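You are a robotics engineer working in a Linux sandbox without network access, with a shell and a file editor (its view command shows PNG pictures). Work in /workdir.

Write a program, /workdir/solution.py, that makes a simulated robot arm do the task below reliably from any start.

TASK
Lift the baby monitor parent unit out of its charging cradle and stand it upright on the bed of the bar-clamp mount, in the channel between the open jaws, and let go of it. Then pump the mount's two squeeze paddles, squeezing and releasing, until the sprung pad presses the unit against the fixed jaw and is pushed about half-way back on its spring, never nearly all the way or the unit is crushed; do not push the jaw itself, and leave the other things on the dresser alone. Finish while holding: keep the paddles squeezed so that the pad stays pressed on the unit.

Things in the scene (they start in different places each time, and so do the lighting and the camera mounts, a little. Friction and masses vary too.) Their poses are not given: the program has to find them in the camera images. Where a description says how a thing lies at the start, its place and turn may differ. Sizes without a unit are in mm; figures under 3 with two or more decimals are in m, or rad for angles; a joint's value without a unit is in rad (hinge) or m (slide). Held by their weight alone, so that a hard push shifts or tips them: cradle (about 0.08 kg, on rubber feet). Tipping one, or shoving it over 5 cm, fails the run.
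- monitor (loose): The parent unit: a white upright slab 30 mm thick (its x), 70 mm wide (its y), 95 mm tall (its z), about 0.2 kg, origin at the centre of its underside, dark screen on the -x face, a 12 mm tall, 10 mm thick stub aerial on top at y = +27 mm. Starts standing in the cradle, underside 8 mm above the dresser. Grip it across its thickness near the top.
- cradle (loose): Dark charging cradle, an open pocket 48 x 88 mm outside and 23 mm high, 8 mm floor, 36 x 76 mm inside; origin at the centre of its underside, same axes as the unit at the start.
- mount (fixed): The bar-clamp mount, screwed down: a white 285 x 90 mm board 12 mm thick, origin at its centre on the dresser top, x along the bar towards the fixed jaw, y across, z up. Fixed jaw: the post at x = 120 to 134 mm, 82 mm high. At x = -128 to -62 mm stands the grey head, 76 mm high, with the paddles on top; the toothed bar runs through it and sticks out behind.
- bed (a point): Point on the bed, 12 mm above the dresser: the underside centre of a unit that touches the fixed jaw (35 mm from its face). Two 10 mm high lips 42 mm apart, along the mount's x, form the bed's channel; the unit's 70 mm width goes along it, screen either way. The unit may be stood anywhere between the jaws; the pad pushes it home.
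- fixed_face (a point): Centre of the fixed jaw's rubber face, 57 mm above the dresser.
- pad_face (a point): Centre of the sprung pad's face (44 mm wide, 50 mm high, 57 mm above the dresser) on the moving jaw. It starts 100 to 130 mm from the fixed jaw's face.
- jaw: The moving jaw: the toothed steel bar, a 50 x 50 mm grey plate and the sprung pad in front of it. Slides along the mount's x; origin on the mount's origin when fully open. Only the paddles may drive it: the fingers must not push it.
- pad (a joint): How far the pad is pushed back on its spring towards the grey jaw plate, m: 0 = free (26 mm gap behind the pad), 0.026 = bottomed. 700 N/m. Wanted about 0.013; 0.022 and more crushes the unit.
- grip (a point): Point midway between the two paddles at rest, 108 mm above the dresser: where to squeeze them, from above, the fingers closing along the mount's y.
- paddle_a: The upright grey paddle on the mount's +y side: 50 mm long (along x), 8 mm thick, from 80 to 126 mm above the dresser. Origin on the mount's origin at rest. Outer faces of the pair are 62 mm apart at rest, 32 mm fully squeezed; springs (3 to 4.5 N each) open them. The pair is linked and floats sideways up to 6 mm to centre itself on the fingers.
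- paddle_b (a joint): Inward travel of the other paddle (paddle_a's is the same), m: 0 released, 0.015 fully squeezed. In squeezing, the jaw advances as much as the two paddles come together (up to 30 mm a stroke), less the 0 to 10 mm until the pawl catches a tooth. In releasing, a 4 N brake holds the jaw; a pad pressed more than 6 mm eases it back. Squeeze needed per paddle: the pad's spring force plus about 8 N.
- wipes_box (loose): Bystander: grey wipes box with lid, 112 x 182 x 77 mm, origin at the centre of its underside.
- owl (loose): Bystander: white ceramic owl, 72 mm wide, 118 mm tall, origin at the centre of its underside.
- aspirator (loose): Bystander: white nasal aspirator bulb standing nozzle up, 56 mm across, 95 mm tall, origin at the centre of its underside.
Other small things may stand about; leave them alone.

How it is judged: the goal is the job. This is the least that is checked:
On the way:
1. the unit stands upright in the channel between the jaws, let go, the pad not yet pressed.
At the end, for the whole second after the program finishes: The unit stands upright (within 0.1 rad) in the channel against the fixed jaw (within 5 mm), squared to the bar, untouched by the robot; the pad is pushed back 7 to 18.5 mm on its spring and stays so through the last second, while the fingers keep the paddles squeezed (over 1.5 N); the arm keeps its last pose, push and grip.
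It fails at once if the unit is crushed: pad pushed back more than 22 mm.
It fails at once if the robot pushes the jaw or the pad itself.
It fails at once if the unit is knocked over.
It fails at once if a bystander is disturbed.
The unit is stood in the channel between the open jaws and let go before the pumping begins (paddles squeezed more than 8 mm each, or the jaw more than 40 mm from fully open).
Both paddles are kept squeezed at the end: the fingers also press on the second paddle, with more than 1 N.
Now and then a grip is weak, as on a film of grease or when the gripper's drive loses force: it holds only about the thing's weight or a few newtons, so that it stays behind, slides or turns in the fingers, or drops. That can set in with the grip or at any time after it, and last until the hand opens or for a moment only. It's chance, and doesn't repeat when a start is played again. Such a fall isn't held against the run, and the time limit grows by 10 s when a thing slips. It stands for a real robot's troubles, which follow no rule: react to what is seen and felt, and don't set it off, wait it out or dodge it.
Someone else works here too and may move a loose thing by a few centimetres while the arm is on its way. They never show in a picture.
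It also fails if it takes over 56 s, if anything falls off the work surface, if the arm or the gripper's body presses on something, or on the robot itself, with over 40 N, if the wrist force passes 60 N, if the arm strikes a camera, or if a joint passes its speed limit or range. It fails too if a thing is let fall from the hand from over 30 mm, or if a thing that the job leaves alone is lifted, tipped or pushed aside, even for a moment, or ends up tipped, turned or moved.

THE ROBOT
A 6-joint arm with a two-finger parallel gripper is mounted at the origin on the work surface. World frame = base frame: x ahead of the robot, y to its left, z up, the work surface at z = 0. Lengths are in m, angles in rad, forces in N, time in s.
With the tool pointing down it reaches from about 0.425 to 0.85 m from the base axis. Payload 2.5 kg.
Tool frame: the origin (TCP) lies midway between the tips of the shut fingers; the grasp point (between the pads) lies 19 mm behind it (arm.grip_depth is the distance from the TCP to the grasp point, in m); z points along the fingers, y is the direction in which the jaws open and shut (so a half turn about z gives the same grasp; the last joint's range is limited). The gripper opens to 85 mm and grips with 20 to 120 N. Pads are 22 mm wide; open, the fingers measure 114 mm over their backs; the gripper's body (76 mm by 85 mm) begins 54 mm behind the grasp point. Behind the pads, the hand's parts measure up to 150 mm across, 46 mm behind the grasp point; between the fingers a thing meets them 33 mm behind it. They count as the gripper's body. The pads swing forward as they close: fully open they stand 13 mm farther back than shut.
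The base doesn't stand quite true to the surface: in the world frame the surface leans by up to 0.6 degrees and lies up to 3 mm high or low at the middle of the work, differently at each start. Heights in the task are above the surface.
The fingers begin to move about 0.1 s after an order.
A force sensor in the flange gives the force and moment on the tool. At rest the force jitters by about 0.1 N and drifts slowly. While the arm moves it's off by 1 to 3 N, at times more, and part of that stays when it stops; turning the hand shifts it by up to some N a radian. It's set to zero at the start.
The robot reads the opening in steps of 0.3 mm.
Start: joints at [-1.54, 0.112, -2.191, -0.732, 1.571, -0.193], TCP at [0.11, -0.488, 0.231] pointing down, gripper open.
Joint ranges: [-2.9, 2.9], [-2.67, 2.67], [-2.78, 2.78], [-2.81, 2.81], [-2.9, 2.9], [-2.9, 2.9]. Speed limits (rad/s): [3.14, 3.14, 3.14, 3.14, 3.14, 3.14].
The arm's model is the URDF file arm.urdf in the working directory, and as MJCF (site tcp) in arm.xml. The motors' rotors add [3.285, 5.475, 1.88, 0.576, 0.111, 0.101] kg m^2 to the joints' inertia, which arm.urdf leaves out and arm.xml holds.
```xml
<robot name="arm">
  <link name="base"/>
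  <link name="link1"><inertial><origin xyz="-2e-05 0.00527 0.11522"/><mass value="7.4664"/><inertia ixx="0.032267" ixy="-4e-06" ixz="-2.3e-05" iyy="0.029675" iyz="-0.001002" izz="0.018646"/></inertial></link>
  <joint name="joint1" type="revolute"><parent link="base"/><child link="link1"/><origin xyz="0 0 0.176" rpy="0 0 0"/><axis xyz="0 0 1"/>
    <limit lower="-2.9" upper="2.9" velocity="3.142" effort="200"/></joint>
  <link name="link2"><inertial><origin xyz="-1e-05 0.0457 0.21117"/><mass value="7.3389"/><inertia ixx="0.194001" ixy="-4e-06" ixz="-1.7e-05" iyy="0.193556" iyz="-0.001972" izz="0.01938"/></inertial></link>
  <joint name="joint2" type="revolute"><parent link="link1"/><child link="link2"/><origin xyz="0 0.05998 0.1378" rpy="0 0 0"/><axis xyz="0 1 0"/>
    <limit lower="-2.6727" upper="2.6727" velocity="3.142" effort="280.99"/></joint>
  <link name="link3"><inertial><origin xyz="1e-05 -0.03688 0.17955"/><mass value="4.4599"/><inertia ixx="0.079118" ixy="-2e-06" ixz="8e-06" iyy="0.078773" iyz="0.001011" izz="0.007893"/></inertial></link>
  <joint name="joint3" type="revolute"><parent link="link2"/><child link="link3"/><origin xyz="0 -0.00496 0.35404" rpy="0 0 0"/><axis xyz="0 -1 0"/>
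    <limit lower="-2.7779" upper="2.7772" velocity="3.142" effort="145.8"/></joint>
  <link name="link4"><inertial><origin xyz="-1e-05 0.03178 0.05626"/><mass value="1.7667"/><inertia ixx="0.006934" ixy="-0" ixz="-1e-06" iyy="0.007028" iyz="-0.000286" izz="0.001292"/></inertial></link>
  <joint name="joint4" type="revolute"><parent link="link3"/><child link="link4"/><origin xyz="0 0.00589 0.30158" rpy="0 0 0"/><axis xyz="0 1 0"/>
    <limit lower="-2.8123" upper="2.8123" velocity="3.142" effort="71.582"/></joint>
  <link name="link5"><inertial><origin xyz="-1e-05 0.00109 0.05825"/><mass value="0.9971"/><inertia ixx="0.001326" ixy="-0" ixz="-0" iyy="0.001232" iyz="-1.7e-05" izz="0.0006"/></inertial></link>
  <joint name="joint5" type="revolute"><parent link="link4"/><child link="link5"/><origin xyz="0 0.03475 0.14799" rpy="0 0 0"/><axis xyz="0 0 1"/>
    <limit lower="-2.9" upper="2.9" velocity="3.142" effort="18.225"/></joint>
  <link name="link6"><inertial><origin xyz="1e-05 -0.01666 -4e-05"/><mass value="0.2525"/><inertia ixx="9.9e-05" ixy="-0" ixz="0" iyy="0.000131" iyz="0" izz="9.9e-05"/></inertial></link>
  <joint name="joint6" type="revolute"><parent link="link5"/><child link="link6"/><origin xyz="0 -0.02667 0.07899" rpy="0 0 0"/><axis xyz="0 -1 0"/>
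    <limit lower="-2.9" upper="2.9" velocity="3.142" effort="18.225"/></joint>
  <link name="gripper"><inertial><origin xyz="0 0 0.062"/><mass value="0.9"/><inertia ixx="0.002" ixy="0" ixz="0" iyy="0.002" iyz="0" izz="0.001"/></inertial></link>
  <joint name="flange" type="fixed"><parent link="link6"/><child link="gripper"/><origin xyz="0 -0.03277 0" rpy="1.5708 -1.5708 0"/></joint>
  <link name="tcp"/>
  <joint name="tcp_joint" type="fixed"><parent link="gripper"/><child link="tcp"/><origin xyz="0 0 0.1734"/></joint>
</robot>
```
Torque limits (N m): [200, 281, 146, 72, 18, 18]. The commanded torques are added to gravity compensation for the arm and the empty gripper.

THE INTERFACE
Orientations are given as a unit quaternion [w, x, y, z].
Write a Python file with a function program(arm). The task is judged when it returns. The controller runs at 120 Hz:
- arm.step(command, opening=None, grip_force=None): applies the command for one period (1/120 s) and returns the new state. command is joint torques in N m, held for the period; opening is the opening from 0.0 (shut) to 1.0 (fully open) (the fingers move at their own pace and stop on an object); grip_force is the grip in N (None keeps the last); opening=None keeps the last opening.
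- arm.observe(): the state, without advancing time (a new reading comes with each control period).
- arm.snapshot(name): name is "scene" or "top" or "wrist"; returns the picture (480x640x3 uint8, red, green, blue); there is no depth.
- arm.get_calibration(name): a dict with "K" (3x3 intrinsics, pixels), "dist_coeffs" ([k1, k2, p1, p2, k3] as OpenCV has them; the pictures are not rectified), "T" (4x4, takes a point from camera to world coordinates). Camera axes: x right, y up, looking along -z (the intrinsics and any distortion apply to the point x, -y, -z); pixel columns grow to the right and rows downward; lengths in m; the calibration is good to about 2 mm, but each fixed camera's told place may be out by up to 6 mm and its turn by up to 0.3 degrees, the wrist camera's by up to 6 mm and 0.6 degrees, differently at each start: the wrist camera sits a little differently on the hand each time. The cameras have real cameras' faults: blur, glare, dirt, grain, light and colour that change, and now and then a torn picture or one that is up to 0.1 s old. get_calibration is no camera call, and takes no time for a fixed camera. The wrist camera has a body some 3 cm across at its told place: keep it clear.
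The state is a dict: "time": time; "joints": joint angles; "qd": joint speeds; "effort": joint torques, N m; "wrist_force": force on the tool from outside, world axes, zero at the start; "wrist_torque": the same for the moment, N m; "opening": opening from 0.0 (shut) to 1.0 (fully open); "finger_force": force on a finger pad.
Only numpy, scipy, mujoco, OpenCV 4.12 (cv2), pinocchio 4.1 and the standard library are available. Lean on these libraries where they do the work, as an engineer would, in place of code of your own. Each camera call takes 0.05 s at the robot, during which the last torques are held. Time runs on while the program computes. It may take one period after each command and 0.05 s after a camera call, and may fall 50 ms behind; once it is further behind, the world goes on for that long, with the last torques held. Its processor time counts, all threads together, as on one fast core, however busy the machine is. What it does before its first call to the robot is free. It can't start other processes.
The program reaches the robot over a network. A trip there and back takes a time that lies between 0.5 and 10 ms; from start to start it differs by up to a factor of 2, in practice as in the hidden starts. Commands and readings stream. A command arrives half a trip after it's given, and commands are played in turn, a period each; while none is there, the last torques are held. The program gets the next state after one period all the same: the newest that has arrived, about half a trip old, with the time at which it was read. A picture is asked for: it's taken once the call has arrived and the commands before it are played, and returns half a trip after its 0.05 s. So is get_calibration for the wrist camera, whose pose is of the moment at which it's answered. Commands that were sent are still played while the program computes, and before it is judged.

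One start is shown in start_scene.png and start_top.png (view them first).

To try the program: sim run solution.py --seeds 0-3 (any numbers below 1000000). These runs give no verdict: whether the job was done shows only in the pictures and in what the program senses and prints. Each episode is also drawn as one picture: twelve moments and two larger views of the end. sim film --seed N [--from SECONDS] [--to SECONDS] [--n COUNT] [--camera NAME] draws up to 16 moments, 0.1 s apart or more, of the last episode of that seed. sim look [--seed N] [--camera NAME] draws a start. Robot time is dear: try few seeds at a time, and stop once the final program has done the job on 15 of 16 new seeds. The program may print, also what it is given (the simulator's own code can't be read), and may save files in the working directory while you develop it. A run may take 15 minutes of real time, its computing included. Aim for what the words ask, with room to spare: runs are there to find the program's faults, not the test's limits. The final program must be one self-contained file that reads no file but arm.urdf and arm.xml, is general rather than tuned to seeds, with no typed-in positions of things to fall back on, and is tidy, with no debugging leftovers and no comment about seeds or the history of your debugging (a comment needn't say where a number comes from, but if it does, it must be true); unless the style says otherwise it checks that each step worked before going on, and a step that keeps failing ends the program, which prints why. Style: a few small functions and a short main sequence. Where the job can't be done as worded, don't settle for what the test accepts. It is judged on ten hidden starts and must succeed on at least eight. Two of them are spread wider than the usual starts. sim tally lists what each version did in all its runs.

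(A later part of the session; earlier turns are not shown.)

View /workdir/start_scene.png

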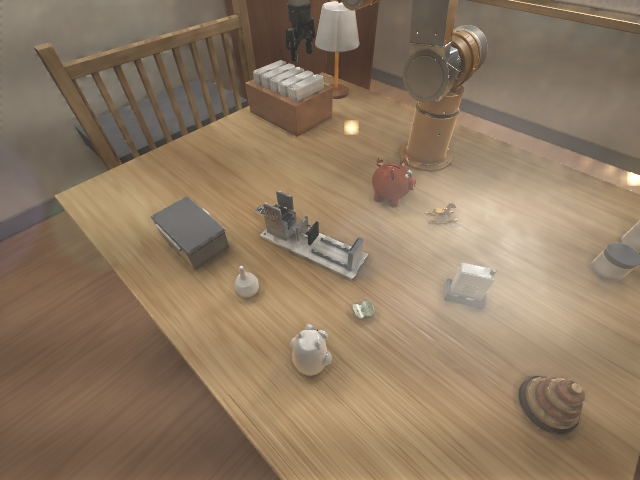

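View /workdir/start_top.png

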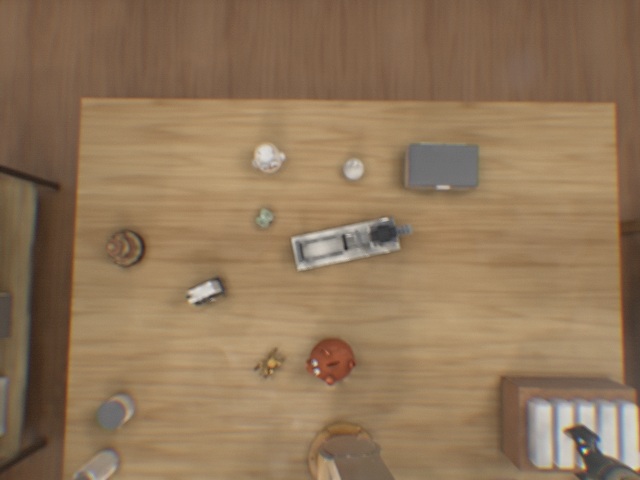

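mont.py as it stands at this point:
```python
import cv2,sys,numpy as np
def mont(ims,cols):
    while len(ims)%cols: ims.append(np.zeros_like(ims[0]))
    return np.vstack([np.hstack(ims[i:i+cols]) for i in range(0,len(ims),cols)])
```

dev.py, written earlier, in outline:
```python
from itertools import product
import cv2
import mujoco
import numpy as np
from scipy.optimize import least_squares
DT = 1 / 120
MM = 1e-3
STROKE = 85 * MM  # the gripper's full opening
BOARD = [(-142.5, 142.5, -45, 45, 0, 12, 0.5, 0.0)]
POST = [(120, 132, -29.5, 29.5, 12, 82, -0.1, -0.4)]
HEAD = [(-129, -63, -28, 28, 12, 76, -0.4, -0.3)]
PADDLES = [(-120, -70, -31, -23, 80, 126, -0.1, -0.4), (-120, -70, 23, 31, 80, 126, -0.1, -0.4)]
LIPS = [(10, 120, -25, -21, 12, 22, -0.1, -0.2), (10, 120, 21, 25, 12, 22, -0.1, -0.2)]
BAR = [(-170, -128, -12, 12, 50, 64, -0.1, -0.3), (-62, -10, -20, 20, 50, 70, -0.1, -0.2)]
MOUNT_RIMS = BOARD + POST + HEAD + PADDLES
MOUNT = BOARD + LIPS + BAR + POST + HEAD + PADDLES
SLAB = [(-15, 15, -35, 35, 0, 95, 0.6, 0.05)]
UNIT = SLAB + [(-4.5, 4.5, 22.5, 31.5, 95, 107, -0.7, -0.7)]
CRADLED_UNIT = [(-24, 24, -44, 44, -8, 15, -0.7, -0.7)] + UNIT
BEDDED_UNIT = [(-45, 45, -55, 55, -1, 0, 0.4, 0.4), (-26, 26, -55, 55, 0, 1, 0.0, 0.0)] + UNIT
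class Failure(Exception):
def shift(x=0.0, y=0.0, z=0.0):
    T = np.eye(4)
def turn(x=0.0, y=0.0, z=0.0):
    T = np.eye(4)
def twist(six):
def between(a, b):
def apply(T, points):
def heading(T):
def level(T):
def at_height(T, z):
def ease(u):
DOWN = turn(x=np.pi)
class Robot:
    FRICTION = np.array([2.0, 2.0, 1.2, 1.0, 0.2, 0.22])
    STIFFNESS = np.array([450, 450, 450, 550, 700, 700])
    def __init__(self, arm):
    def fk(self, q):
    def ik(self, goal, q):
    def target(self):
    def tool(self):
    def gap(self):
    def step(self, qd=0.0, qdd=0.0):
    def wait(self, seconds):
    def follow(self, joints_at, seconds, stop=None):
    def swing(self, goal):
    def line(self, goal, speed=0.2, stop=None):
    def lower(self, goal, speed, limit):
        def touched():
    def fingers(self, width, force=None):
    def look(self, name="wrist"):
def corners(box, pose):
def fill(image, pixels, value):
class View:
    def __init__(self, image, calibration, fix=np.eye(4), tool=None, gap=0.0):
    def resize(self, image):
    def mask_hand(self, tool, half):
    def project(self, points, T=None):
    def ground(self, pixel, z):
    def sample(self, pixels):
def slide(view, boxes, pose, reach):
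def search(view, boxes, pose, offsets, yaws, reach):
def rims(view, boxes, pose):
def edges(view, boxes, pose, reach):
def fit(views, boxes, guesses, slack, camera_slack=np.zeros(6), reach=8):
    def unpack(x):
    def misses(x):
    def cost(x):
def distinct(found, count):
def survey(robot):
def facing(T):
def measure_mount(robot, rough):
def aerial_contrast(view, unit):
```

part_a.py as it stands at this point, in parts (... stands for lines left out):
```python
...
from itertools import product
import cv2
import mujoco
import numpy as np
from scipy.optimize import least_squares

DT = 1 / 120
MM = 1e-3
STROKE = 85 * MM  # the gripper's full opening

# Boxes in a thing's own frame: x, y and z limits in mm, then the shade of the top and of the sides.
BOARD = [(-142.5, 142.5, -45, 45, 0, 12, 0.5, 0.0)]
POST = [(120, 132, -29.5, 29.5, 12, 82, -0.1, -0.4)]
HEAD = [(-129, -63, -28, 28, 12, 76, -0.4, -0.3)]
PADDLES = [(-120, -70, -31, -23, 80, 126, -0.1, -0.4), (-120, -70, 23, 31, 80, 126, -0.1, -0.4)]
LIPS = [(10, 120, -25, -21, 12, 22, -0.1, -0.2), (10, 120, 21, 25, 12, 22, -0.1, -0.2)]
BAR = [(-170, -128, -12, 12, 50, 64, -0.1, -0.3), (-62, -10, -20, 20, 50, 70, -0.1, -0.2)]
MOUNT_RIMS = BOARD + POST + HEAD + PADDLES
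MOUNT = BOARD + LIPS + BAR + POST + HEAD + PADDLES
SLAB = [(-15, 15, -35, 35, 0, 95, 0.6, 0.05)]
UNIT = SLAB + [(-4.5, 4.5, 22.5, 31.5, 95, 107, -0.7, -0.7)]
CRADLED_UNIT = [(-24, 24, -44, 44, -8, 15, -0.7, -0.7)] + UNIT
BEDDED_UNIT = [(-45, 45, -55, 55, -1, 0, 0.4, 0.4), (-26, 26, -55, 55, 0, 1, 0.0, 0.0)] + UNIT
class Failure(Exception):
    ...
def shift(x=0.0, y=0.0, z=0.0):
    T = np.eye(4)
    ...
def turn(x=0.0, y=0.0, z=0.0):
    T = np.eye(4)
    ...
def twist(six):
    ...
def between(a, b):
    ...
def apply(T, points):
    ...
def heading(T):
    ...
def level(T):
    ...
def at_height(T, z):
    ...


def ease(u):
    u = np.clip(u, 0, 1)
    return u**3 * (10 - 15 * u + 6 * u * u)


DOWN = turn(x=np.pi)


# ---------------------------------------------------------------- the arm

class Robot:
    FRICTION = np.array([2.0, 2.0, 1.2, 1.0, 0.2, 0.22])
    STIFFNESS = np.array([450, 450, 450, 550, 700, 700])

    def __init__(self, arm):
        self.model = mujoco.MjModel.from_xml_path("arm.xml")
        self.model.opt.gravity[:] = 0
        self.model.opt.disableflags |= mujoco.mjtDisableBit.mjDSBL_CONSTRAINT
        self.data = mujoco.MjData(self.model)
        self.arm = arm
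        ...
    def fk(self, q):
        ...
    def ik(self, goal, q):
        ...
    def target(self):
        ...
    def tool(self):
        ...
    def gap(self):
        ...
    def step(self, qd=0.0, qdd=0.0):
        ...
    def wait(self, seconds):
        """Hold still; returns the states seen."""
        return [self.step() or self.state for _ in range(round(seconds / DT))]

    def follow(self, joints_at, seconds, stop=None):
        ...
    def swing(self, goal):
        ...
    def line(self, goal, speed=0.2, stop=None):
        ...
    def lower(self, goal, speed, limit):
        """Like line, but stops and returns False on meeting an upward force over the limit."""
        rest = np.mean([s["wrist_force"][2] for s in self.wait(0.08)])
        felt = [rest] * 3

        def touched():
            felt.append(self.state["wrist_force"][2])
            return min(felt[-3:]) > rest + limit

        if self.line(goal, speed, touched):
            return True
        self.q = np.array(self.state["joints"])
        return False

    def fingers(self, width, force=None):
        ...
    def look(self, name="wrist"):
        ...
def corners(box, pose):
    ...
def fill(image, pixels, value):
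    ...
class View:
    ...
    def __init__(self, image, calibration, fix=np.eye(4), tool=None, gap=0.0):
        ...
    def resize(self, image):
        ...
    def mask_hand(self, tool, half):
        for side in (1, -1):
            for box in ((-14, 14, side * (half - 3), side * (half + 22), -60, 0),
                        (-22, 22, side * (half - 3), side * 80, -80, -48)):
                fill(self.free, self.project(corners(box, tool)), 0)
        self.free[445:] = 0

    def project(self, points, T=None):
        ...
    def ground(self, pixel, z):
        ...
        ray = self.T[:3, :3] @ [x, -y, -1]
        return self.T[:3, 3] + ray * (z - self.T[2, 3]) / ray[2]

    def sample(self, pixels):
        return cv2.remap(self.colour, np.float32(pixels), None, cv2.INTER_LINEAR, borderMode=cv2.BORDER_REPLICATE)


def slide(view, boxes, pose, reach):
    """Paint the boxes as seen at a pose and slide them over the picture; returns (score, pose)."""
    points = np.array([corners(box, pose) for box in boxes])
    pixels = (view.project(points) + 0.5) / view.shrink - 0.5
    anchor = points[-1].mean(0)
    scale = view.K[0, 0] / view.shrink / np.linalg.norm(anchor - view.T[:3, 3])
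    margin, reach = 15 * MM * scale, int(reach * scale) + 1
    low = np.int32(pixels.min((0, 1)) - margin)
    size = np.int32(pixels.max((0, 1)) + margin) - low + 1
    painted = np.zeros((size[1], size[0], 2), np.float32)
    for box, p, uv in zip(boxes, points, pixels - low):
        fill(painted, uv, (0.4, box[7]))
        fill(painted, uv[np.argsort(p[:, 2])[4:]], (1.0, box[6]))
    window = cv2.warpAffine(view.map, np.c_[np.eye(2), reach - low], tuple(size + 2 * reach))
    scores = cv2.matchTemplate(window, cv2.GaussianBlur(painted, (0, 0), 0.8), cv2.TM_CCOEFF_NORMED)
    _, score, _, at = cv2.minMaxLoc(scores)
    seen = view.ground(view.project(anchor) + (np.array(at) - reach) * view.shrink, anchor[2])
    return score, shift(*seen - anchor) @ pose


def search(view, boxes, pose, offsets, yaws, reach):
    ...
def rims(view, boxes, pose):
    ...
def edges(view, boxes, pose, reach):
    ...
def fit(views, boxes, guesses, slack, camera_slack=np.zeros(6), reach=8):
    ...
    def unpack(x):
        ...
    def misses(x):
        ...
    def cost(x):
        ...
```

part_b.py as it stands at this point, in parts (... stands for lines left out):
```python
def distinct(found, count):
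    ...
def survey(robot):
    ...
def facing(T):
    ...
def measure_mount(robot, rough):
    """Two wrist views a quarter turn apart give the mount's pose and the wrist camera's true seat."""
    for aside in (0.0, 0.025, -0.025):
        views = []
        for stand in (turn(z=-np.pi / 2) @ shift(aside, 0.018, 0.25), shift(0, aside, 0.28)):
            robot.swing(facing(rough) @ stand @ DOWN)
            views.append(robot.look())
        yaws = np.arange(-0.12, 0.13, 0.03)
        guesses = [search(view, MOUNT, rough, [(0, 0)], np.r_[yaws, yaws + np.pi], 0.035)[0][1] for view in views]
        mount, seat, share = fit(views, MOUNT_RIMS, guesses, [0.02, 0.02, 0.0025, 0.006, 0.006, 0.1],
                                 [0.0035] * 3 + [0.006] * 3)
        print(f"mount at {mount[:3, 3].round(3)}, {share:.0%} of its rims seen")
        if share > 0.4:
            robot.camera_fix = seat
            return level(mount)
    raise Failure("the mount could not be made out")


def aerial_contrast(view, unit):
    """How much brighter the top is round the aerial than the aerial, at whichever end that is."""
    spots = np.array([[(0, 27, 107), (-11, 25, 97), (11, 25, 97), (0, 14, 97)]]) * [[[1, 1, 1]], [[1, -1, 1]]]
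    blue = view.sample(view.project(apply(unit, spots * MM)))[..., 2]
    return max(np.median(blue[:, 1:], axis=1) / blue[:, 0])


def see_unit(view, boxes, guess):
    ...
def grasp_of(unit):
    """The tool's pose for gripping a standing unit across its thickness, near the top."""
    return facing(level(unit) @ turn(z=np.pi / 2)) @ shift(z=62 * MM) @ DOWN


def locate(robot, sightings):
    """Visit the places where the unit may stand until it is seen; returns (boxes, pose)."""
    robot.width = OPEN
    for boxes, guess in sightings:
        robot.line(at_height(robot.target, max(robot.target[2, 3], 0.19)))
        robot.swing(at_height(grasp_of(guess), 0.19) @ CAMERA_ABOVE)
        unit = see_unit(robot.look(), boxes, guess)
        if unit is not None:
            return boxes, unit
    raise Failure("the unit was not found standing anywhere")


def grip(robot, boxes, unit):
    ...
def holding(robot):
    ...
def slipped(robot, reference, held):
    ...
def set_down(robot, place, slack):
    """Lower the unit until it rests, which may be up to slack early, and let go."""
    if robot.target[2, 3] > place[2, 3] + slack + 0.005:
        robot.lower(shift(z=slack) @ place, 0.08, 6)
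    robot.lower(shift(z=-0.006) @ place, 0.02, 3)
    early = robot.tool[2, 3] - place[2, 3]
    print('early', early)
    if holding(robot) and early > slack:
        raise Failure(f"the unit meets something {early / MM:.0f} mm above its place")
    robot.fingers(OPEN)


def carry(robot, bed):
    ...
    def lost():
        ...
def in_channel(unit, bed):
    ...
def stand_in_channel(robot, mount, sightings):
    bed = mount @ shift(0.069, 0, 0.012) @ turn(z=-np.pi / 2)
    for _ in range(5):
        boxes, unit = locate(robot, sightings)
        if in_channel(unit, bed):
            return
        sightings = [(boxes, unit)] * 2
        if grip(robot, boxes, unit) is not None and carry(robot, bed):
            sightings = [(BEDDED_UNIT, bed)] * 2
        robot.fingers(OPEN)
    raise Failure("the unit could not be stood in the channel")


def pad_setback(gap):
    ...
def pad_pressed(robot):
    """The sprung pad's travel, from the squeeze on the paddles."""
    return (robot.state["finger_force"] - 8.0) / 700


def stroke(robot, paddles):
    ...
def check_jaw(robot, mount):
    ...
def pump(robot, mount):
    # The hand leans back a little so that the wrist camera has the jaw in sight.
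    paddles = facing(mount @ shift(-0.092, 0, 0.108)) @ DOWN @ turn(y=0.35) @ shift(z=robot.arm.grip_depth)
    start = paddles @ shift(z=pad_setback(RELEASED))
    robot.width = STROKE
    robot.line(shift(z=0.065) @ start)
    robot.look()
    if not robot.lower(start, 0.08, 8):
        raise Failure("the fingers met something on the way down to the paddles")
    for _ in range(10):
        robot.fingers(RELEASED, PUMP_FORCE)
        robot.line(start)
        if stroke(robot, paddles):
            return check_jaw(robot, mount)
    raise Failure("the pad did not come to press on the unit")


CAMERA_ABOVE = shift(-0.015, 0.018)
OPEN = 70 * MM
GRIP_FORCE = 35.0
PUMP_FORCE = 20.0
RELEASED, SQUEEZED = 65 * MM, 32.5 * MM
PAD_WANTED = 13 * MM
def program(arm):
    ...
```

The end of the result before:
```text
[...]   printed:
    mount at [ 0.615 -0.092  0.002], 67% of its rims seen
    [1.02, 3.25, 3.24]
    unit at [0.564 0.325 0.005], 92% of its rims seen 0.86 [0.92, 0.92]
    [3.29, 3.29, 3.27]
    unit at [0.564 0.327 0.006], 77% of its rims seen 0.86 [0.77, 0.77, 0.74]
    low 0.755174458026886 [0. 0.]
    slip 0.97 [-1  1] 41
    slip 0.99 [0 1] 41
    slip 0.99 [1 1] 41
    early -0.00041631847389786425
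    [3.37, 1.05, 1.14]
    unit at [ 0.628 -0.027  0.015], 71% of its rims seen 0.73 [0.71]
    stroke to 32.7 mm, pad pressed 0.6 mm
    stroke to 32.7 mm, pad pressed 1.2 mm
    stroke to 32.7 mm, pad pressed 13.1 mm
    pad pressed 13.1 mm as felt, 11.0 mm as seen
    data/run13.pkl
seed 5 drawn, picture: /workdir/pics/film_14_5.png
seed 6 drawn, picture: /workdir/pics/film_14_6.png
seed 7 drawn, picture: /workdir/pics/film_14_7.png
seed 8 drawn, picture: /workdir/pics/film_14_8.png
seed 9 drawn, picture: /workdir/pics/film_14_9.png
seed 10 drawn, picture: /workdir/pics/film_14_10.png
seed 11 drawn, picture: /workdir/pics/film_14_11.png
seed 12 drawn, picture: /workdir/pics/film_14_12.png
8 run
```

```bash
cd /workdir; python -c "
import pickle
from mont import *
ims=[]
for n in (12,11,6,9):
    o=pickle.load(open(f'data/run{n}.pkl','rb'))
    ims+=[cv2.resize(o['pics'][i][0][160:420,250:500,::-1],None,fx=1.4,fy=1.4) for i in (7,9,10,11)]+[cv2.resize(o['pics'][-1][0][:260,250:500,::-1],None,fx=1.4,fy=1.4)]
cv2.imwrite('m1.png',mont(ims,5))"
```

View /workdir/m1.png

View /workdir/pics/film_14_8.png

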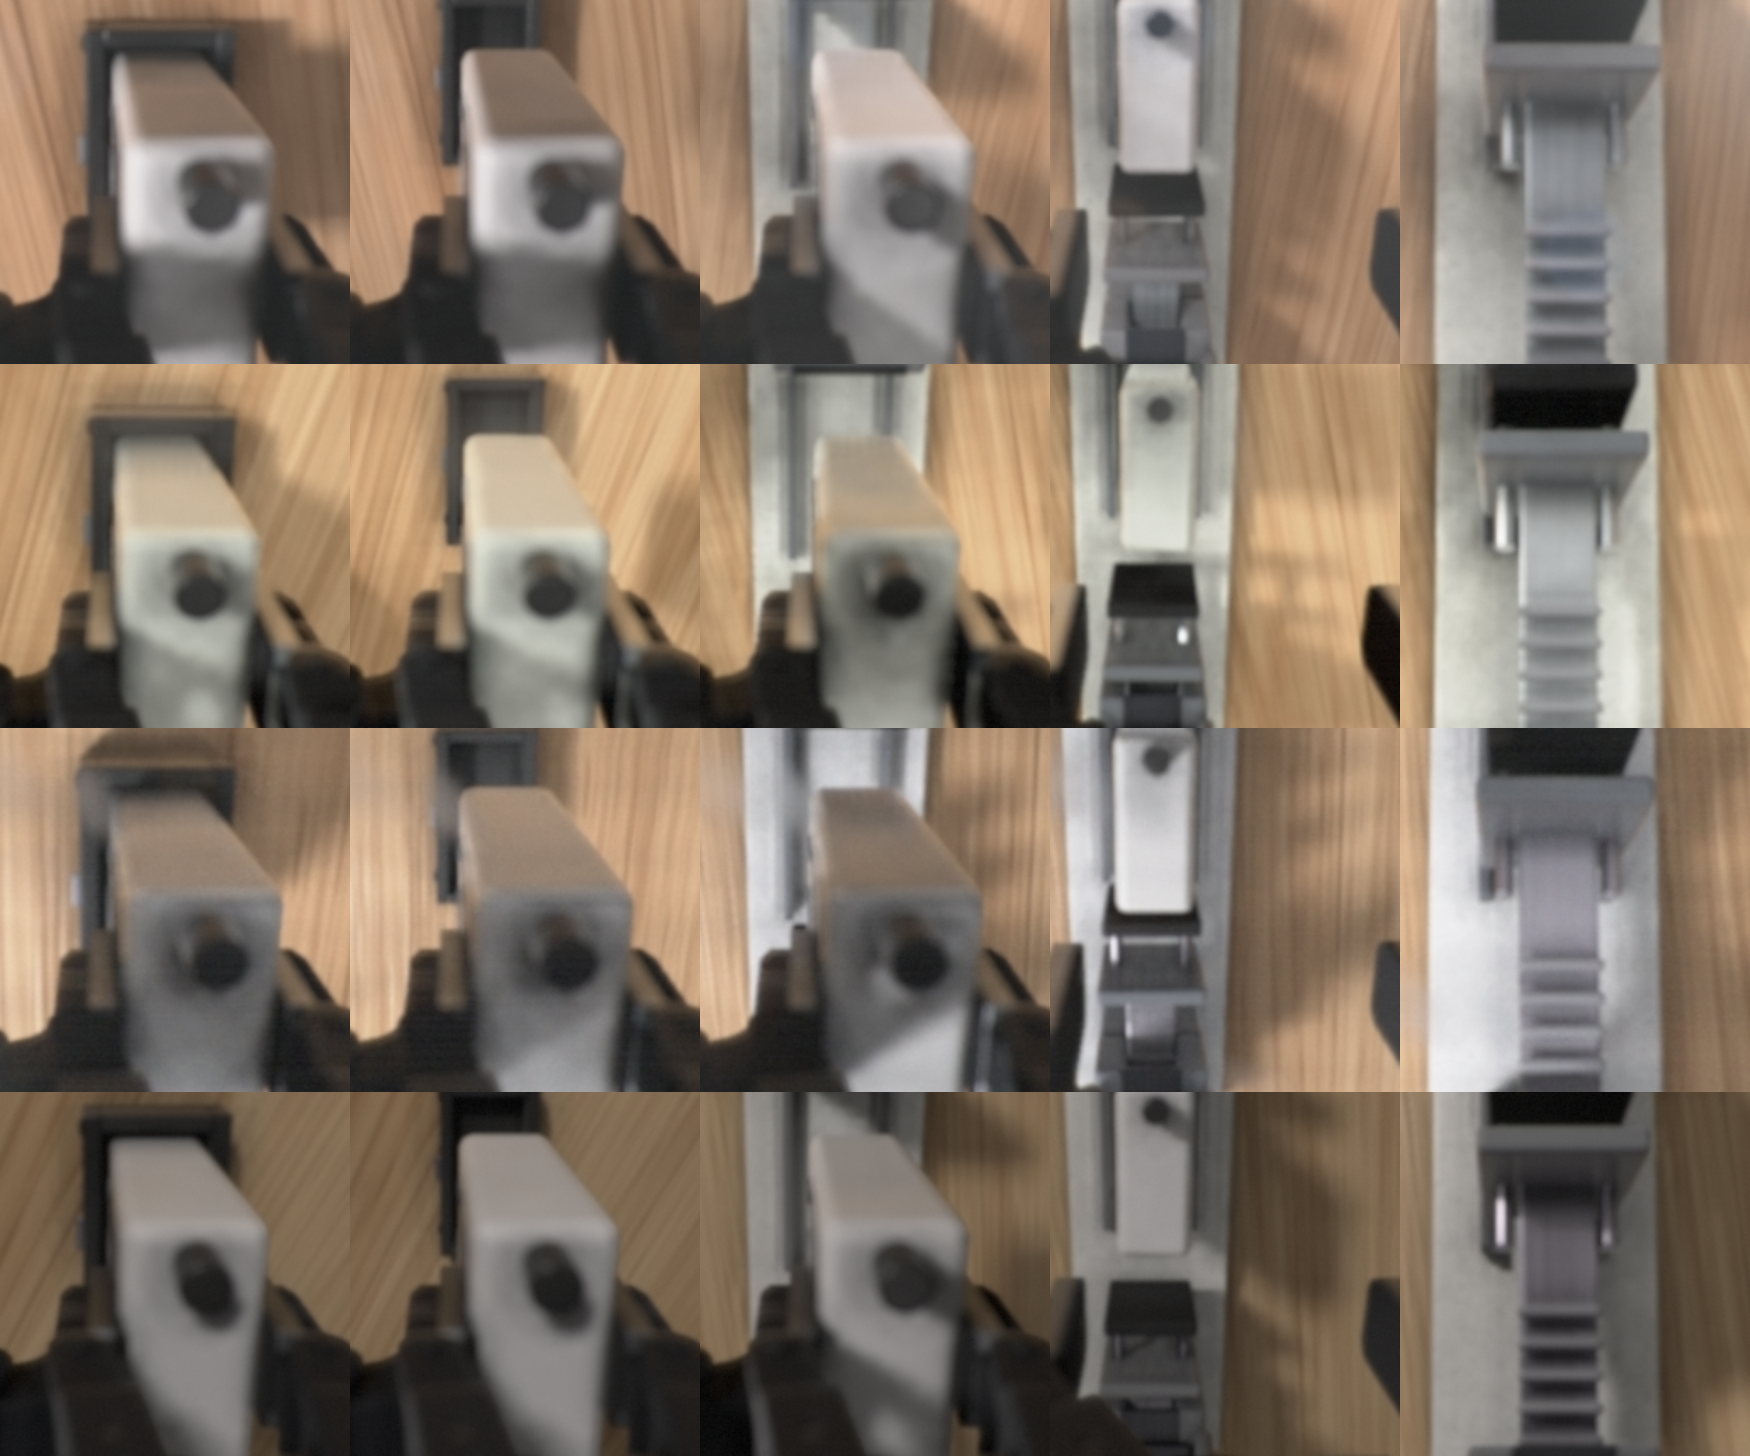

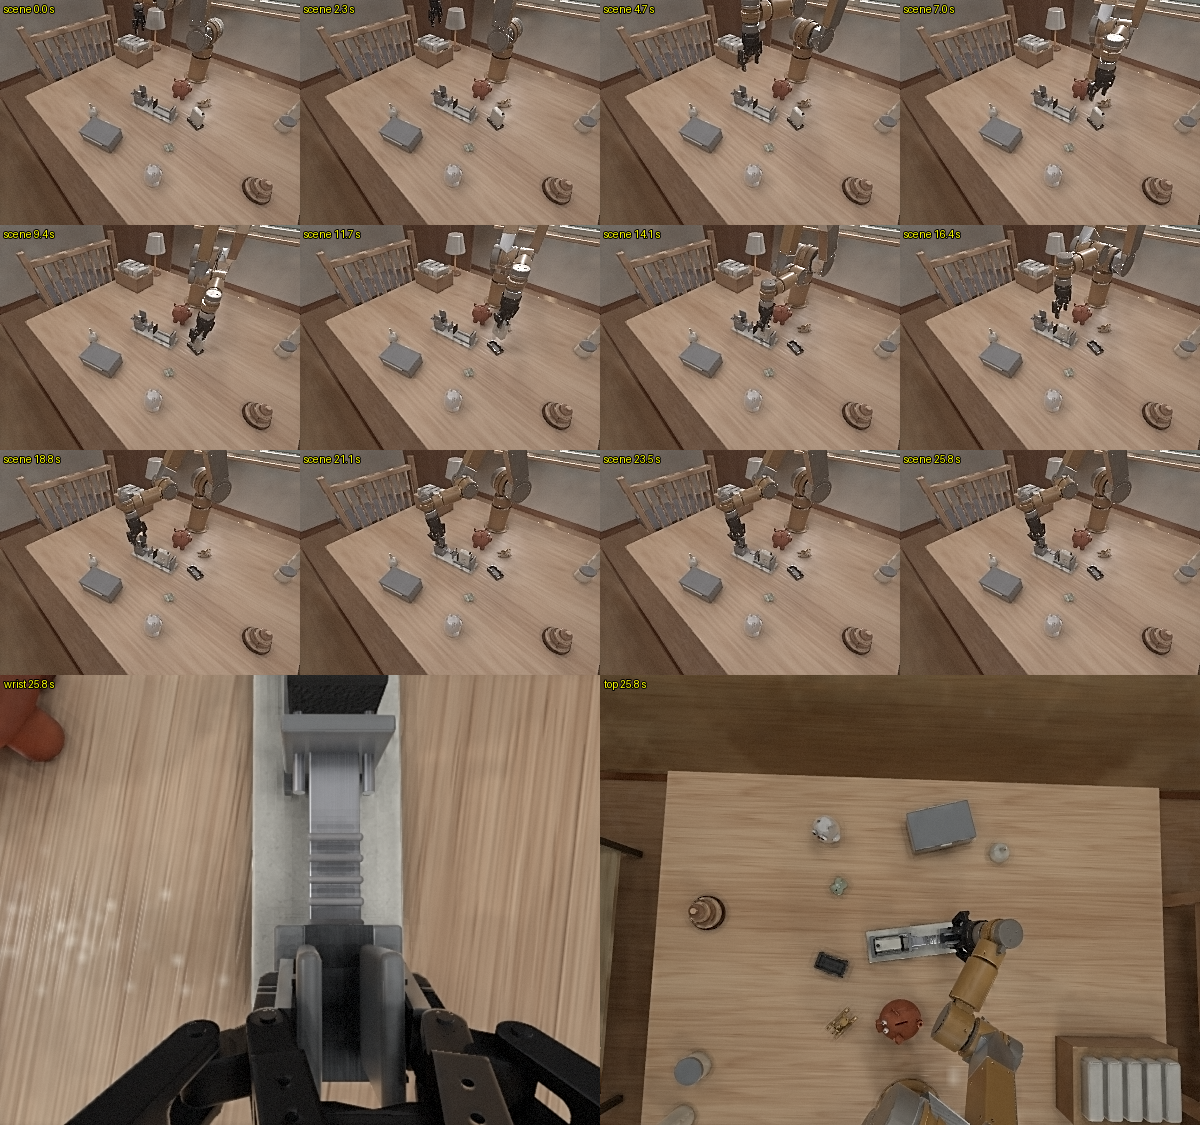

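```bash
cd /workdir; for s in $(seq 100 199); do f=$(sim look --seed $s --camera top | awk '{print $2}'); mv $f looks/top_$s.png; done
cat > t4.py <<'E'
from dev import *
import pickle,time,sys
from multiprocessing import Pool
np.set_printoptions(precision=3,suppress=True,linewidth=170); cv2.setNumThreads(1)
c=pickle.load(open('data/probe0.pkl','rb'))['pics'][0][2]
fm=lambda v,b,p:np.r_[slide(v,b,p,.006)[0],p[:2,3],heading(p)]
def job(s):
    v=View(cv2.imread(f'looks/top_{s}.png')[:,:,::-1].copy(),c)
    m=distinct(search(v,MOUNT,shift(.57),[(0,-.24),(0,.24)],np.arange(0,6.28,.12),.29),2)
    u=distinct(search(v,CRADLED_UNIT,shift(.57,0,.008),product((-.14,.14),(-.42,-.14,.14,.42)),np.arange(0,6.28,.25),.15),3)
    return np.r_[s,fm(v,MOUNT,m[0]),fm(v,CRADLED_UNIT,u[0]),fm(v,CRADLED_UNIT,u[1])]
R=np.array(Pool(4).map(job,range(100,200)))
print(R.min(0));print(R.max(0))
print(R[(R[:,1]<.8)|(R[:,5]-R[:,9]<.05)|(R[:,6]>.68)|(R[:,7]<.1)|(abs(R[:,8])>.8)|(abs(R[:,4]-1.57)>.35)])
E
python t4.py
```

```text
[100.      0.738   0.436  -0.23    1.32    0.696   0.369  -0.009  -2.783   0.595   0.565  -0.32   -3.033]
[199.      0.91    0.684   0.086   1.8     0.898   0.75    0.431   3.      0.802   0.827   0.372   2.75 ]
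[[101.      0.781   0.654  -0.136   1.68    0.81    0.564   0.25   -0.033   0.618   0.778  -0.297   0.75 ]
 [105.      0.823   0.588  -0.04    1.56    0.822   0.581   0.262   3.      0.67    0.799  -0.073  -0.783]
 [106.      0.797   0.679  -0.024   1.56    0.744   0.421   0.196  -0.033   0.618   0.787   0.163   2.25 ]
 [107.      0.83    0.681  -0.052   1.68    0.822   0.414   0.275  -2.783   0.653   0.747   0.226  -0.533]
 [127.      0.884   0.591  -0.113   1.8     0.7     0.75   -0.009  -2.283   0.802   0.565   0.372  -0.033]
 [131.      0.882   0.47    0.038   1.32    0.808   0.61    0.29   -2.783   0.71    0.791  -0.218   2.25 ]
 [141.      0.831   0.485  -0.123   1.32    0.84    0.602   0.235  -2.783   0.735   0.711  -0.285   2.25 ]
 [151.      0.79    0.633  -0.051   1.68    0.802   0.538   0.383  -0.283   0.69    0.783   0.196  -0.533]
 [152.      0.763   0.519  -0.161   1.56    0.81    0.572   0.337  -0.033   0.667   0.752  -0.057  -0.533]
 [153.      0.808   0.659  -0.128   1.68    0.781   0.577   0.228  -1.033   0.617   0.754  -0.045  -3.033]
 [154.      0.861   0.533  -0.016   1.44    0.748   0.423   0.393  -0.283   0.699   0.751   0.178   0.75 ]
 [160.      0.775   0.635  -0.002   1.68    0.816   0.551   0.292   0.25    0.625   0.72   -0.226  -2.033]
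 [164.      0.805   0.458  -0.149   1.32    0.786   0.534   0.266   2.75    0.657   0.796  -0.261   0.75 ]
 [168.      0.793   0.606  -0.107   1.68    0.827   0.373   0.259   0.25    0.677   0.77    0.178  -0.533]
 [170.      0.793   0.662   0.061   1.8     0.813   0.445   0.219  -0.033   0.692   0.73   -0.231   0.5  ]
 [185.      0.793   0.622   0.03    1.44    0.845   0.467   0.189  -0.033   0.693   0.75   -0.227   0.75 ]
 [188.      0.792   0.465   0.006   1.68    0.768   0.467   0.256  -0.033   0.652   0.74   -0.262   0.25 ]
 [190.      0.821   0.596  -0.126   1.68    0.836   0.564   0.252  -2.533   0.713   0.775  -0.048   2.25 ]
 [192.      0.842   0.616  -0.13    1.32    0.726   0.46    0.28    3.      0.614   0.758  -0.27   -0.283]
 [193.      0.84    0.608  -0.097   1.32    0.811   0.609   0.263  -2.783   0.683   0.796   0.166  -0.533]
 [197.      0.79    0.684  -0.152   1.68    0.851   0.614   0.185   0.      0.68    0.806  -0.063  -0.533]
 [198.      0.738   0.494   0.049   1.56    0.836   0.517   0.279   0.5     0.709   0.776  -0.22   -0.783]]
```

```bash
cd /workdir; python - <<'E'
s=open('part_a.py').read()
def rep(a,b):
    global s
    assert a in s,a
    s=s.replace(a,b)
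rep('''STROKE = 85 * MM  # the gripper's full opening
''','''WIDEST, OPEN = 85 * MM, 70 * MM  # finger gaps: the gripper's full opening, and round the unit
RELEASED, SQUEEZED = 65 * MM, 32.5 * MM  # finger gaps at the two ends of a pump stroke
GRIP_FORCE = 25.0
PUMP_FORCE = 20.0  # too little to crush the unit, which takes over 23 N
PAD_WANTED = 13 * MM
''')
s=s.replace("STROKE","WIDEST")
rep('''DOWN = turn(x=np.pi)
''','''DOWN = turn(x=np.pi)
CAMERA_ABOVE = shift(-0.015, 0.018)  # brings the wrist camera over the line between the fingers
''')
rep('''class Robot:
''','''class Robot:
    """Motions, the fingers and the cameras, on top of the torque interface."""

''')
rep('''        return [self.step() or self.state for _ in range(round(seconds / DT))]
''','''        for _ in range(round(seconds / DT)):
            self.step()

    def resting_force(self):
        """The wrist force averaged at rest; its zero drifts, so only changes from this count."""
        readings = []
        for _ in range(10):
            self.step()
            readings.append(self.state["wrist_force"])
        return np.mean(readings, axis=0)
''')
rep('''        """Hold still; returns the states seen."""
''','')
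rep('''        """Like line, but stops and returns False on meeting an upward force over the limit."""
        rest = np.mean([s["wrist_force"][2] for s in self.wait(0.08)])
''','''        """Like line, but stops and returns False on an upward force over the limit or a lost grip."""
        rest, gap = self.resting_force()[2], self.gap
''')
rep("return min(felt[-3:]) > rest + limit","return min(felt[-3:]) > rest + limit or self.gap < gap - 4 * MM")
rep("self.width, self.force = WIDEST, 40.0","self.width, self.force = WIDEST, GRIP_FORCE")
rep('''def slide(view''','''def slide(view''')
rep('''        self.free[445:] = 0
''','''        self.free[435:] = 0
''')
open('part_a.py','w').write(s)
E
cat > part_b.py <<'E'


def spot(top, scene, boxes, z, tiles, reach, yaw_step):
    """The three likeliest places of a thing in the top picture, ranked by both fixed cameras."""
    places = []
    for _, pose in search(top, boxes, shift(0.57, 0, z), tiles, np.arange(0, 2 * np.pi, yaw_step), reach):
        if len(places) < 3 and all(np.linalg.norm(pose[:2, 3] - other[:2, 3]) > 0.05 for other in places):
            places.append(pose)
    return sorted(places, key=lambda p: -slide(top, boxes, p, 0.01)[0] - slide(scene, boxes, p, 0.02)[0])


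def aerial_contrast(view, unit):
    """How much brighter the top is round the aerial than the aerial, at whichever end that is."""
    spots = np.array([[(0, 27, 107), (-11, 25, 97), (11, 25, 97), (0, 14, 97)]]) * [[[1, 1, 1]], [[1, -1, 1]]]
    blue = view.sample(view.project(apply(unit, spots * MM)))[..., 2]
    return max(np.median(blue[:, 1:], axis=1) / blue[:, 0])


def see_unit(view, boxes, guess):
    """The standing unit's pose if it shows within a few centimetres of the guess, else None."""
    found = search(view, boxes, guess, product((-0.04, 0, 0.04), repeat=2), np.arange(-0.75, 0.76, 0.125), 0.025)
    starts = [guess] + [pose for _, pose in found[:3]]
    fits = [fit([view], UNIT, [start], [0.01, 0.01, 0.002, 0, 0, 0.1]) for start in starts]
    fits = [(share, pose) for pose, _, share in fits if share > 0.4 and aerial_contrast(view, pose) > 1.2]
    return at_height(max(fits, key=lambda f: f[0])[1], guess[2, 3]) if fits else None


def see_pad(view, mount):
    """The pad's travel from where the grey plate meets the black pad, if the unit is against the fixed jaw."""
    xs = np.arange(-20, 45, 0.5) * MM
    strip = np.array([[(x, y * MM, 0.082) for x in xs] for y in range(-8, 9, 2)])
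    light = np.log(view.sample(view.project(apply(mount, strip))).mean((0, 2)))
    return xs[3 + np.argmax(light[:-6] - light[6:])] - 16 * MM


# ---------------------------------------------------------------- finding the things

def survey(robot):
    """Rough places from the fixed cameras, likeliest first: of the mount, and of the unit."""
    top, scene = robot.look("top"), robot.look("scene")
    mounts = spot(top, scene, MOUNT, 0.0, [(0, -0.24), (0, 0.24)], 0.29, 0.12)
    units = spot(top, scene, CRADLED_UNIT, 8 * MM, product((-0.14, 0.14), (-0.42, -0.14, 0.14, 0.42)), 0.15, 0.25)
    return mounts, [(CRADLED_UNIT, unit) for unit in units[:1] + units]


def facing(T):
    """T or its half turn, whichever keeps the last joint well within its range."""
    return T if np.cos(heading(T) - np.arctan2(T[1, 3], T[0, 3]) - 1.18) > 0 else T @ turn(z=np.pi)


def measure_mount(robot, places):
    """Two wrist views a quarter turn apart give the mount's pose and the wrist camera's true seat."""
    robot.line(shift(0.03, 0, 0.06) @ robot.target)
    yaws = np.arange(-0.12, 0.13, 0.03)
    for rough, aside in zip(places[:1] + places, (0.0, 0.025, 0.0)):
        views = []
        for stand in (turn(z=-np.pi / 2) @ shift(aside, 0.018, 0.25), shift(0.01, aside, 0.28)):
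            robot.swing(facing(rough) @ stand @ DOWN)
            views.append(robot.look())
        guesses = [search(view, MOUNT, rough, [(0, 0)], np.r_[yaws, yaws + np.pi], 0.04)[0][1] for view in views]
        mount, seat, share = fit(views, MOUNT_RIMS, guesses, [0.02, 0.02, 0.0025, 0.006, 0.006, 0.1],
                                 camera_slack=[0.0035] * 3 + [0.006] * 3)
        if share > 0.4:
            robot.camera_fix = seat
            return level(mount)
    raise Failure("the mount could not be made out")


def grasp_of(unit):
    """The tool's pose for gripping a standing unit across its thickness, near the top."""
    return facing(level(unit) @ turn(z=np.pi / 2)) @ shift(z=62 * MM) @ DOWN


def locate(robot, places):
    """Visit the (boxes, pose) places where the unit may stand until it is seen at one."""
    robot.width = OPEN
    for attempt, (boxes, guess) in enumerate(places):
        if robot.target[2, 3] < 0.16:
            robot.line(at_height(robot.target, 0.17))
        robot.swing(at_height(grasp_of(guess), 0.19 + 0.025 * attempt) @ CAMERA_ABOVE)
        unit = see_unit(robot.look(), boxes, guess)
        if unit is not None:
            return boxes, unit
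    raise Failure("the unit was not found standing anywhere")


# ---------------------------------------------------------------- moving the unit

def holding(robot):
    return 26 * MM < robot.gap < 34 * MM


def grip(robot, boxes, unit):
    """Go down over the unit, looking on the way in case it is moved; returns its pose once held, else None."""
    robot.line(at_height(grasp_of(unit), 0.14) @ CAMERA_ABOVE)
    unit = see_unit(robot.look(), boxes, unit)
    if unit is None:
        return None
    robot.line(at_height(grasp_of(unit), 0.125))
    if not robot.lower(grasp_of(unit), 0.05, 6):
        return None
    score, seen = slide(robot.look(), boxes, unit, 0.04)
    if score < 0.35 or abs(between(unit, seen)[:2]).max() > 7 * MM:
        return None
    robot.fingers(0.0, GRIP_FORCE)
    return unit if holding(robot) else None


def slip_watch(robot):
    """Note how the gripped unit's top looks; returns a function that tells whether it has slipped since."""
    reference = robot.look()
    u, v = np.int32(reference.project(apply(robot.tool, np.array([0.029, 0, -0.036]))))
    patch = reference.colour[v - 40:v + 40, u - 40:u + 40, 2]

    def slipped():
        if not holding(robot) or robot.state["finger_force"] < GRIP_FORCE / 2:
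            return True
        window = robot.look().colour[v - 70:v + 70, u - 50:u + 50, 2]
        _, score, _, (_, row) = cv2.minMaxLoc(cv2.matchTemplate(window, patch, cv2.TM_CCOEFF_NORMED))
        return score < 0.6 or abs(row - 30) > 3

    return slipped


def set_down(robot, place, slipped):
    """Lower the unit until it rests, sooner than planned if it has slid in the fingers, and let go."""
    slow = shift(z=0.04 if slipped() else 0.008) @ place
    if holding(robot) and robot.target[2, 3] > slow[2, 3] + 0.005:
        robot.lower(slow, 0.07, 6)
    if holding(robot):
        robot.lower(shift(z=-0.01) @ place, 0.02, 3)
    early = robot.tool[2, 3] - place[2, 3]
    if holding(robot) and early > 0.009 and (early > 0.04 or not slipped()):
        raise Failure(f"the unit meets something {early / MM:.0f} mm above its place")
    robot.fingers(OPEN)


def carry(robot, origin, bed):
    """Take the gripped unit to the bed, or put it back if it slips at the lift; returns where it may now stand."""
    grasp, place, slipped = robot.target, grasp_of(bed), slip_watch(robot)
    clear = place[2, 3] + 0.095
    for height in (grasp[2, 3] + 0.012, clear):
        robot.line(at_height(grasp, height))
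        if slipped():
            print("The unit slipped as it was lifted.")
            set_down(robot, grasp, slipped)
            return [origin] * 2
    trail = [robot.tool]

    def note_trail():
        if holding(robot):
            trail.append(robot.tool)

    robot.line(at_height(place, clear), stop=note_trail)
    places = [(BEDDED_UNIT, bed)] * 2
    if holding(robot):
        set_down(robot, place, slipped)
        return places
    print("The unit was dropped on the way.")
    below = at_height(level(trail[-1]) @ turn(z=-np.pi / 2), 0.0)
    near = [p for p in (origin, places[0]) if np.linalg.norm(p[1][:2, 3] - below[:2, 3]) < 0.03]
    return near + [(UNIT, below), origin, places[0]]


def stand_in_channel(robot, mount, places):
    bed = mount @ shift(0.069, 0, 0.012) @ turn(z=-np.pi / 2)
    for attempts_left in range(5, -1, -1):
        boxes, unit = locate(robot, places)
        across, along = between(bed, unit)[:2]
        if abs(across) < 0.008 and abs(along) < 0.025 and abs(np.sin(heading(unit) - heading(bed))) < 0.2:
            print("The unit stands in the channel.")
            return
        held = grip(robot, boxes, unit) if attempts_left else None
        if held is None:
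            print("The unit was not gripped.")
            robot.fingers(OPEN)
            places = [(boxes, unit)] * 2
        else:
            places = carry(robot, (boxes, held), bed)
    raise Failure("the unit could not be stood in the channel")


# ---------------------------------------------------------------- pumping

def setback(gap):
    """How far the fingers' pads stand behind their shut position, as they swing on their links."""
    return 0.057 - np.sqrt(0.057**2 - (gap / 2 - 0.0055) ** 2)


def feel_pad(robot):
    """The sprung pad's travel, from the squeeze on the paddles."""
    return (robot.state["finger_force"] - 8.0) / 700


def stroke(robot, paddles):
    """Squeeze, the hand yielding to the paddles, until the pad stays half pressed (True) or the stroke is spent."""
    rest, give = robot.resting_force(), np.zeros(3)
    gap, pressed, steady = robot.gap, 0.0, 0.0
    for _ in range(round(3.5 / DT)):
        gap += 0.2 * (robot.gap - gap)
        pressed += 0.3 * (feel_pad(robot) - pressed)
        needed = gap - (PAD_WANTED - pressed) - 0.5 * MM
        robot.width = min(robot.width, max(robot.width - 0.022 * DT, needed, SQUEEZED))
        give += 0.0005 * DT * (robot.state["wrist_force"] - rest)
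        before, robot.q = robot.q, robot.ik(shift(*give) @ paddles @ shift(z=setback(gap)), robot.q)
        robot.step((robot.q - before) / DT)
        good = abs(pressed - PAD_WANTED) < 2 * MM
        steady = steady + DT if good or gap < SQUEEZED + MM else 0.0
        if steady > (0.7 if good else 0.15):
            return good
        if robot.gap - robot.width > 6 * MM or pressed > PAD_WANTED + 3 * MM:
            print("The squeeze went wrong; letting go.")
            robot.fingers(WIDEST)
            break
    return False


def pump(robot, mount):
    # The hand leans back a little so that the wrist camera has the jaw in sight.
    paddles = facing(mount @ shift(-0.092, 0, 0.108)) @ DOWN @ turn(y=0.35) @ shift(z=robot.arm.grip_depth)
    start = paddles @ shift(z=setback(RELEASED))
    robot.width = WIDEST
    robot.line(shift(z=0.065) @ start)
    if not robot.lower(start, 0.08, 8):
        raise Failure("the fingers met something on the way down to the paddles")
    for _ in range(10):
        robot.fingers(RELEASED, PUMP_FORCE)
        robot.line(start)
        if stroke(robot, paddles):
            seen, felt = see_pad(robot.look(), mount), feel_pad(robot)
            if abs(felt - PAD_WANTED) < 3 * MM:
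                return felt, seen
    raise Failure("the pad did not come to press on the unit")


def program(arm):
    cv2.setNumThreads(1)
    robot = Robot(arm)
    try:
        mounts, units = survey(robot)
        mount = measure_mount(robot, mounts)
        stand_in_channel(robot, mount, units)
        felt, seen = pump(robot, mount)
        print(f"Holding, with the pad pressed {felt / MM:.1f} mm as felt and {seen / MM:.1f} mm as seen.")
        if abs(seen - felt) > 7 * MM:
            raise Failure("the jaw is not seen where it would be with the unit against the fixed jaw")
    except Failure as why:
        print(f"Stopped: {why}.")
E
cat > fault.py <<'E'

_inner = program
def program(arm):
    """Development only: injects one fault, chosen from a file."""
    g=globals(); mode=MODE
    st={'t0':None,'n':0,'w':.0304,'done':False}
    if mode[0]=='moved':
        su=g['see_unit']
        def see(view,boxes,guess):
            st['n']+=1
            if st['n']==1: guess=guess@shift(.035,-.03)@turn(z=.4)
            r=su(view,boxes,guess); print('see',None if r is None else r[:3,3].round(4))
            if st['n']==2: r=r@shift(0,.025)
            if st['n']==4: r=r@shift(.033,0)
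            return r
        g['see_unit']=see
    class P:
        grip_depth=arm.grip_depth
        observe=staticmethod(arm.observe); snapshot=staticmethod(arm.snapshot); get_calibration=staticmethod(arm.get_calibration)
        def step(s,t,o=None,f=None):
            x=arm.observe()
            if mode[0] in('drop','pump'):
                armed=(o==0) if mode[0]=='drop' else (f==20 and x['finger_force']>mode[3])
                if st['t0'] is None and armed: st['t0']=x['time']
                if st['t0'] is not None and 0<x['time']-st['t0']-mode[1]<mode[2]:
                    if not st['done']: print('fault at',x['time']); st['done']=True
                    o=max(o,mode[3]/85) if mode[0]=='drop' else max(o,62/85)
            return arm.step(t,o,f)
    _inner(P())
E
cat part_a.py part_b.py > solution.py
mk(){ cat solution.py fault.py rec.py > dev.py; echo "MODE=$1" >> dev.py; sim run dev.py --seeds $2; }
mk "('moved',)" 13; mk "('drop',3.35,.25,32)" 14; mk "('pump',.15,.3,12.5)" 15;  mk "('drop',.85,.3,31)" 16
```

```text
seed 13: ran (37.13 s, 2.92 s of it while the program computed)
  peaks (forces smoothed over 0.04 s; joint_speed as a share of its limit): {'wrist_N': 18.25, 'joint_speed': 0.72}
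  printed:
    see [0.53   0.3031 0.008 ]
    see [0.5297 0.3026 0.008 ]
    The unit was not gripped.
    see [0.5299 0.303  0.008 ]
    see [0.5299 0.3026 0.008 ]
    The unit was not gripped.
    see [0.5299 0.3031 0.008 ]
    see [0.5297 0.3028 0.008 ]
    see [ 0.5958 -0.0548  0.0126]
    The unit stands in the channel.
    Holding, with the pad pressed 13.0 mm as felt and 10.0 mm as seen.
    data/run14.pkl
seed 13 drawn, picture: /workdir/pics/film_15_13.png
1 run
seed 14: ran (25.17 s, 2.01 s of it while the program computed)
  peaks (forces smoothed over 0.04 s; joint_speed as a share of its limit): {'wrist_N': 23.73, 'joint_speed': 0.72}
  printed:
    fault at 12.9667
    The unit was dropped on the way.
    The unit stands in the channel.
    Holding, with the pad pressed 13.3 mm as felt and 11.0 mm as seen.
    data/run15.pkl
seed 14 drawn, picture: /workdir/pics/film_16_14.png
1 run
seed 15: ran (37.31 s, 2.52 s of it while the program computed)
  peaks (forces smoothed over 0.04 s; joint_speed as a share of its limit): {'wrist_N': 12.97, 'joint_speed': 0.72}
  printed:
    The unit slipped as it was lifted.
    The unit stands in the channel.
    fault at 32.575
    The squeeze went wrong; letting go.
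    Holding, with the pad pressed 13.3 mm as felt and 11.0 mm as seen.
    data/run16.pkl
seed 15 drawn, picture: /workdir/pics/film_17_15.png
1 run
seed 16: ran (50.6 s, 3.51 s of it while the program computed)
  peaks (forces smoothed over 0.04 s; joint_speed as a share of its limit): {'wrist_N': 10.83, 'joint_speed': 0.72}
  printed:
    fault at 10.4917
    The unit slipped as it was lifted.
    The unit slipped as it was lifted.
    The unit slipped as it was lifted.
    The unit stands in the channel.
    Holding, with the pad pressed 13.3 mm as felt and 12.0 mm as seen.
    data/run17.pkl
seed 16 drawn, picture: /workdir/pics/film_18_16.png
1 run
```

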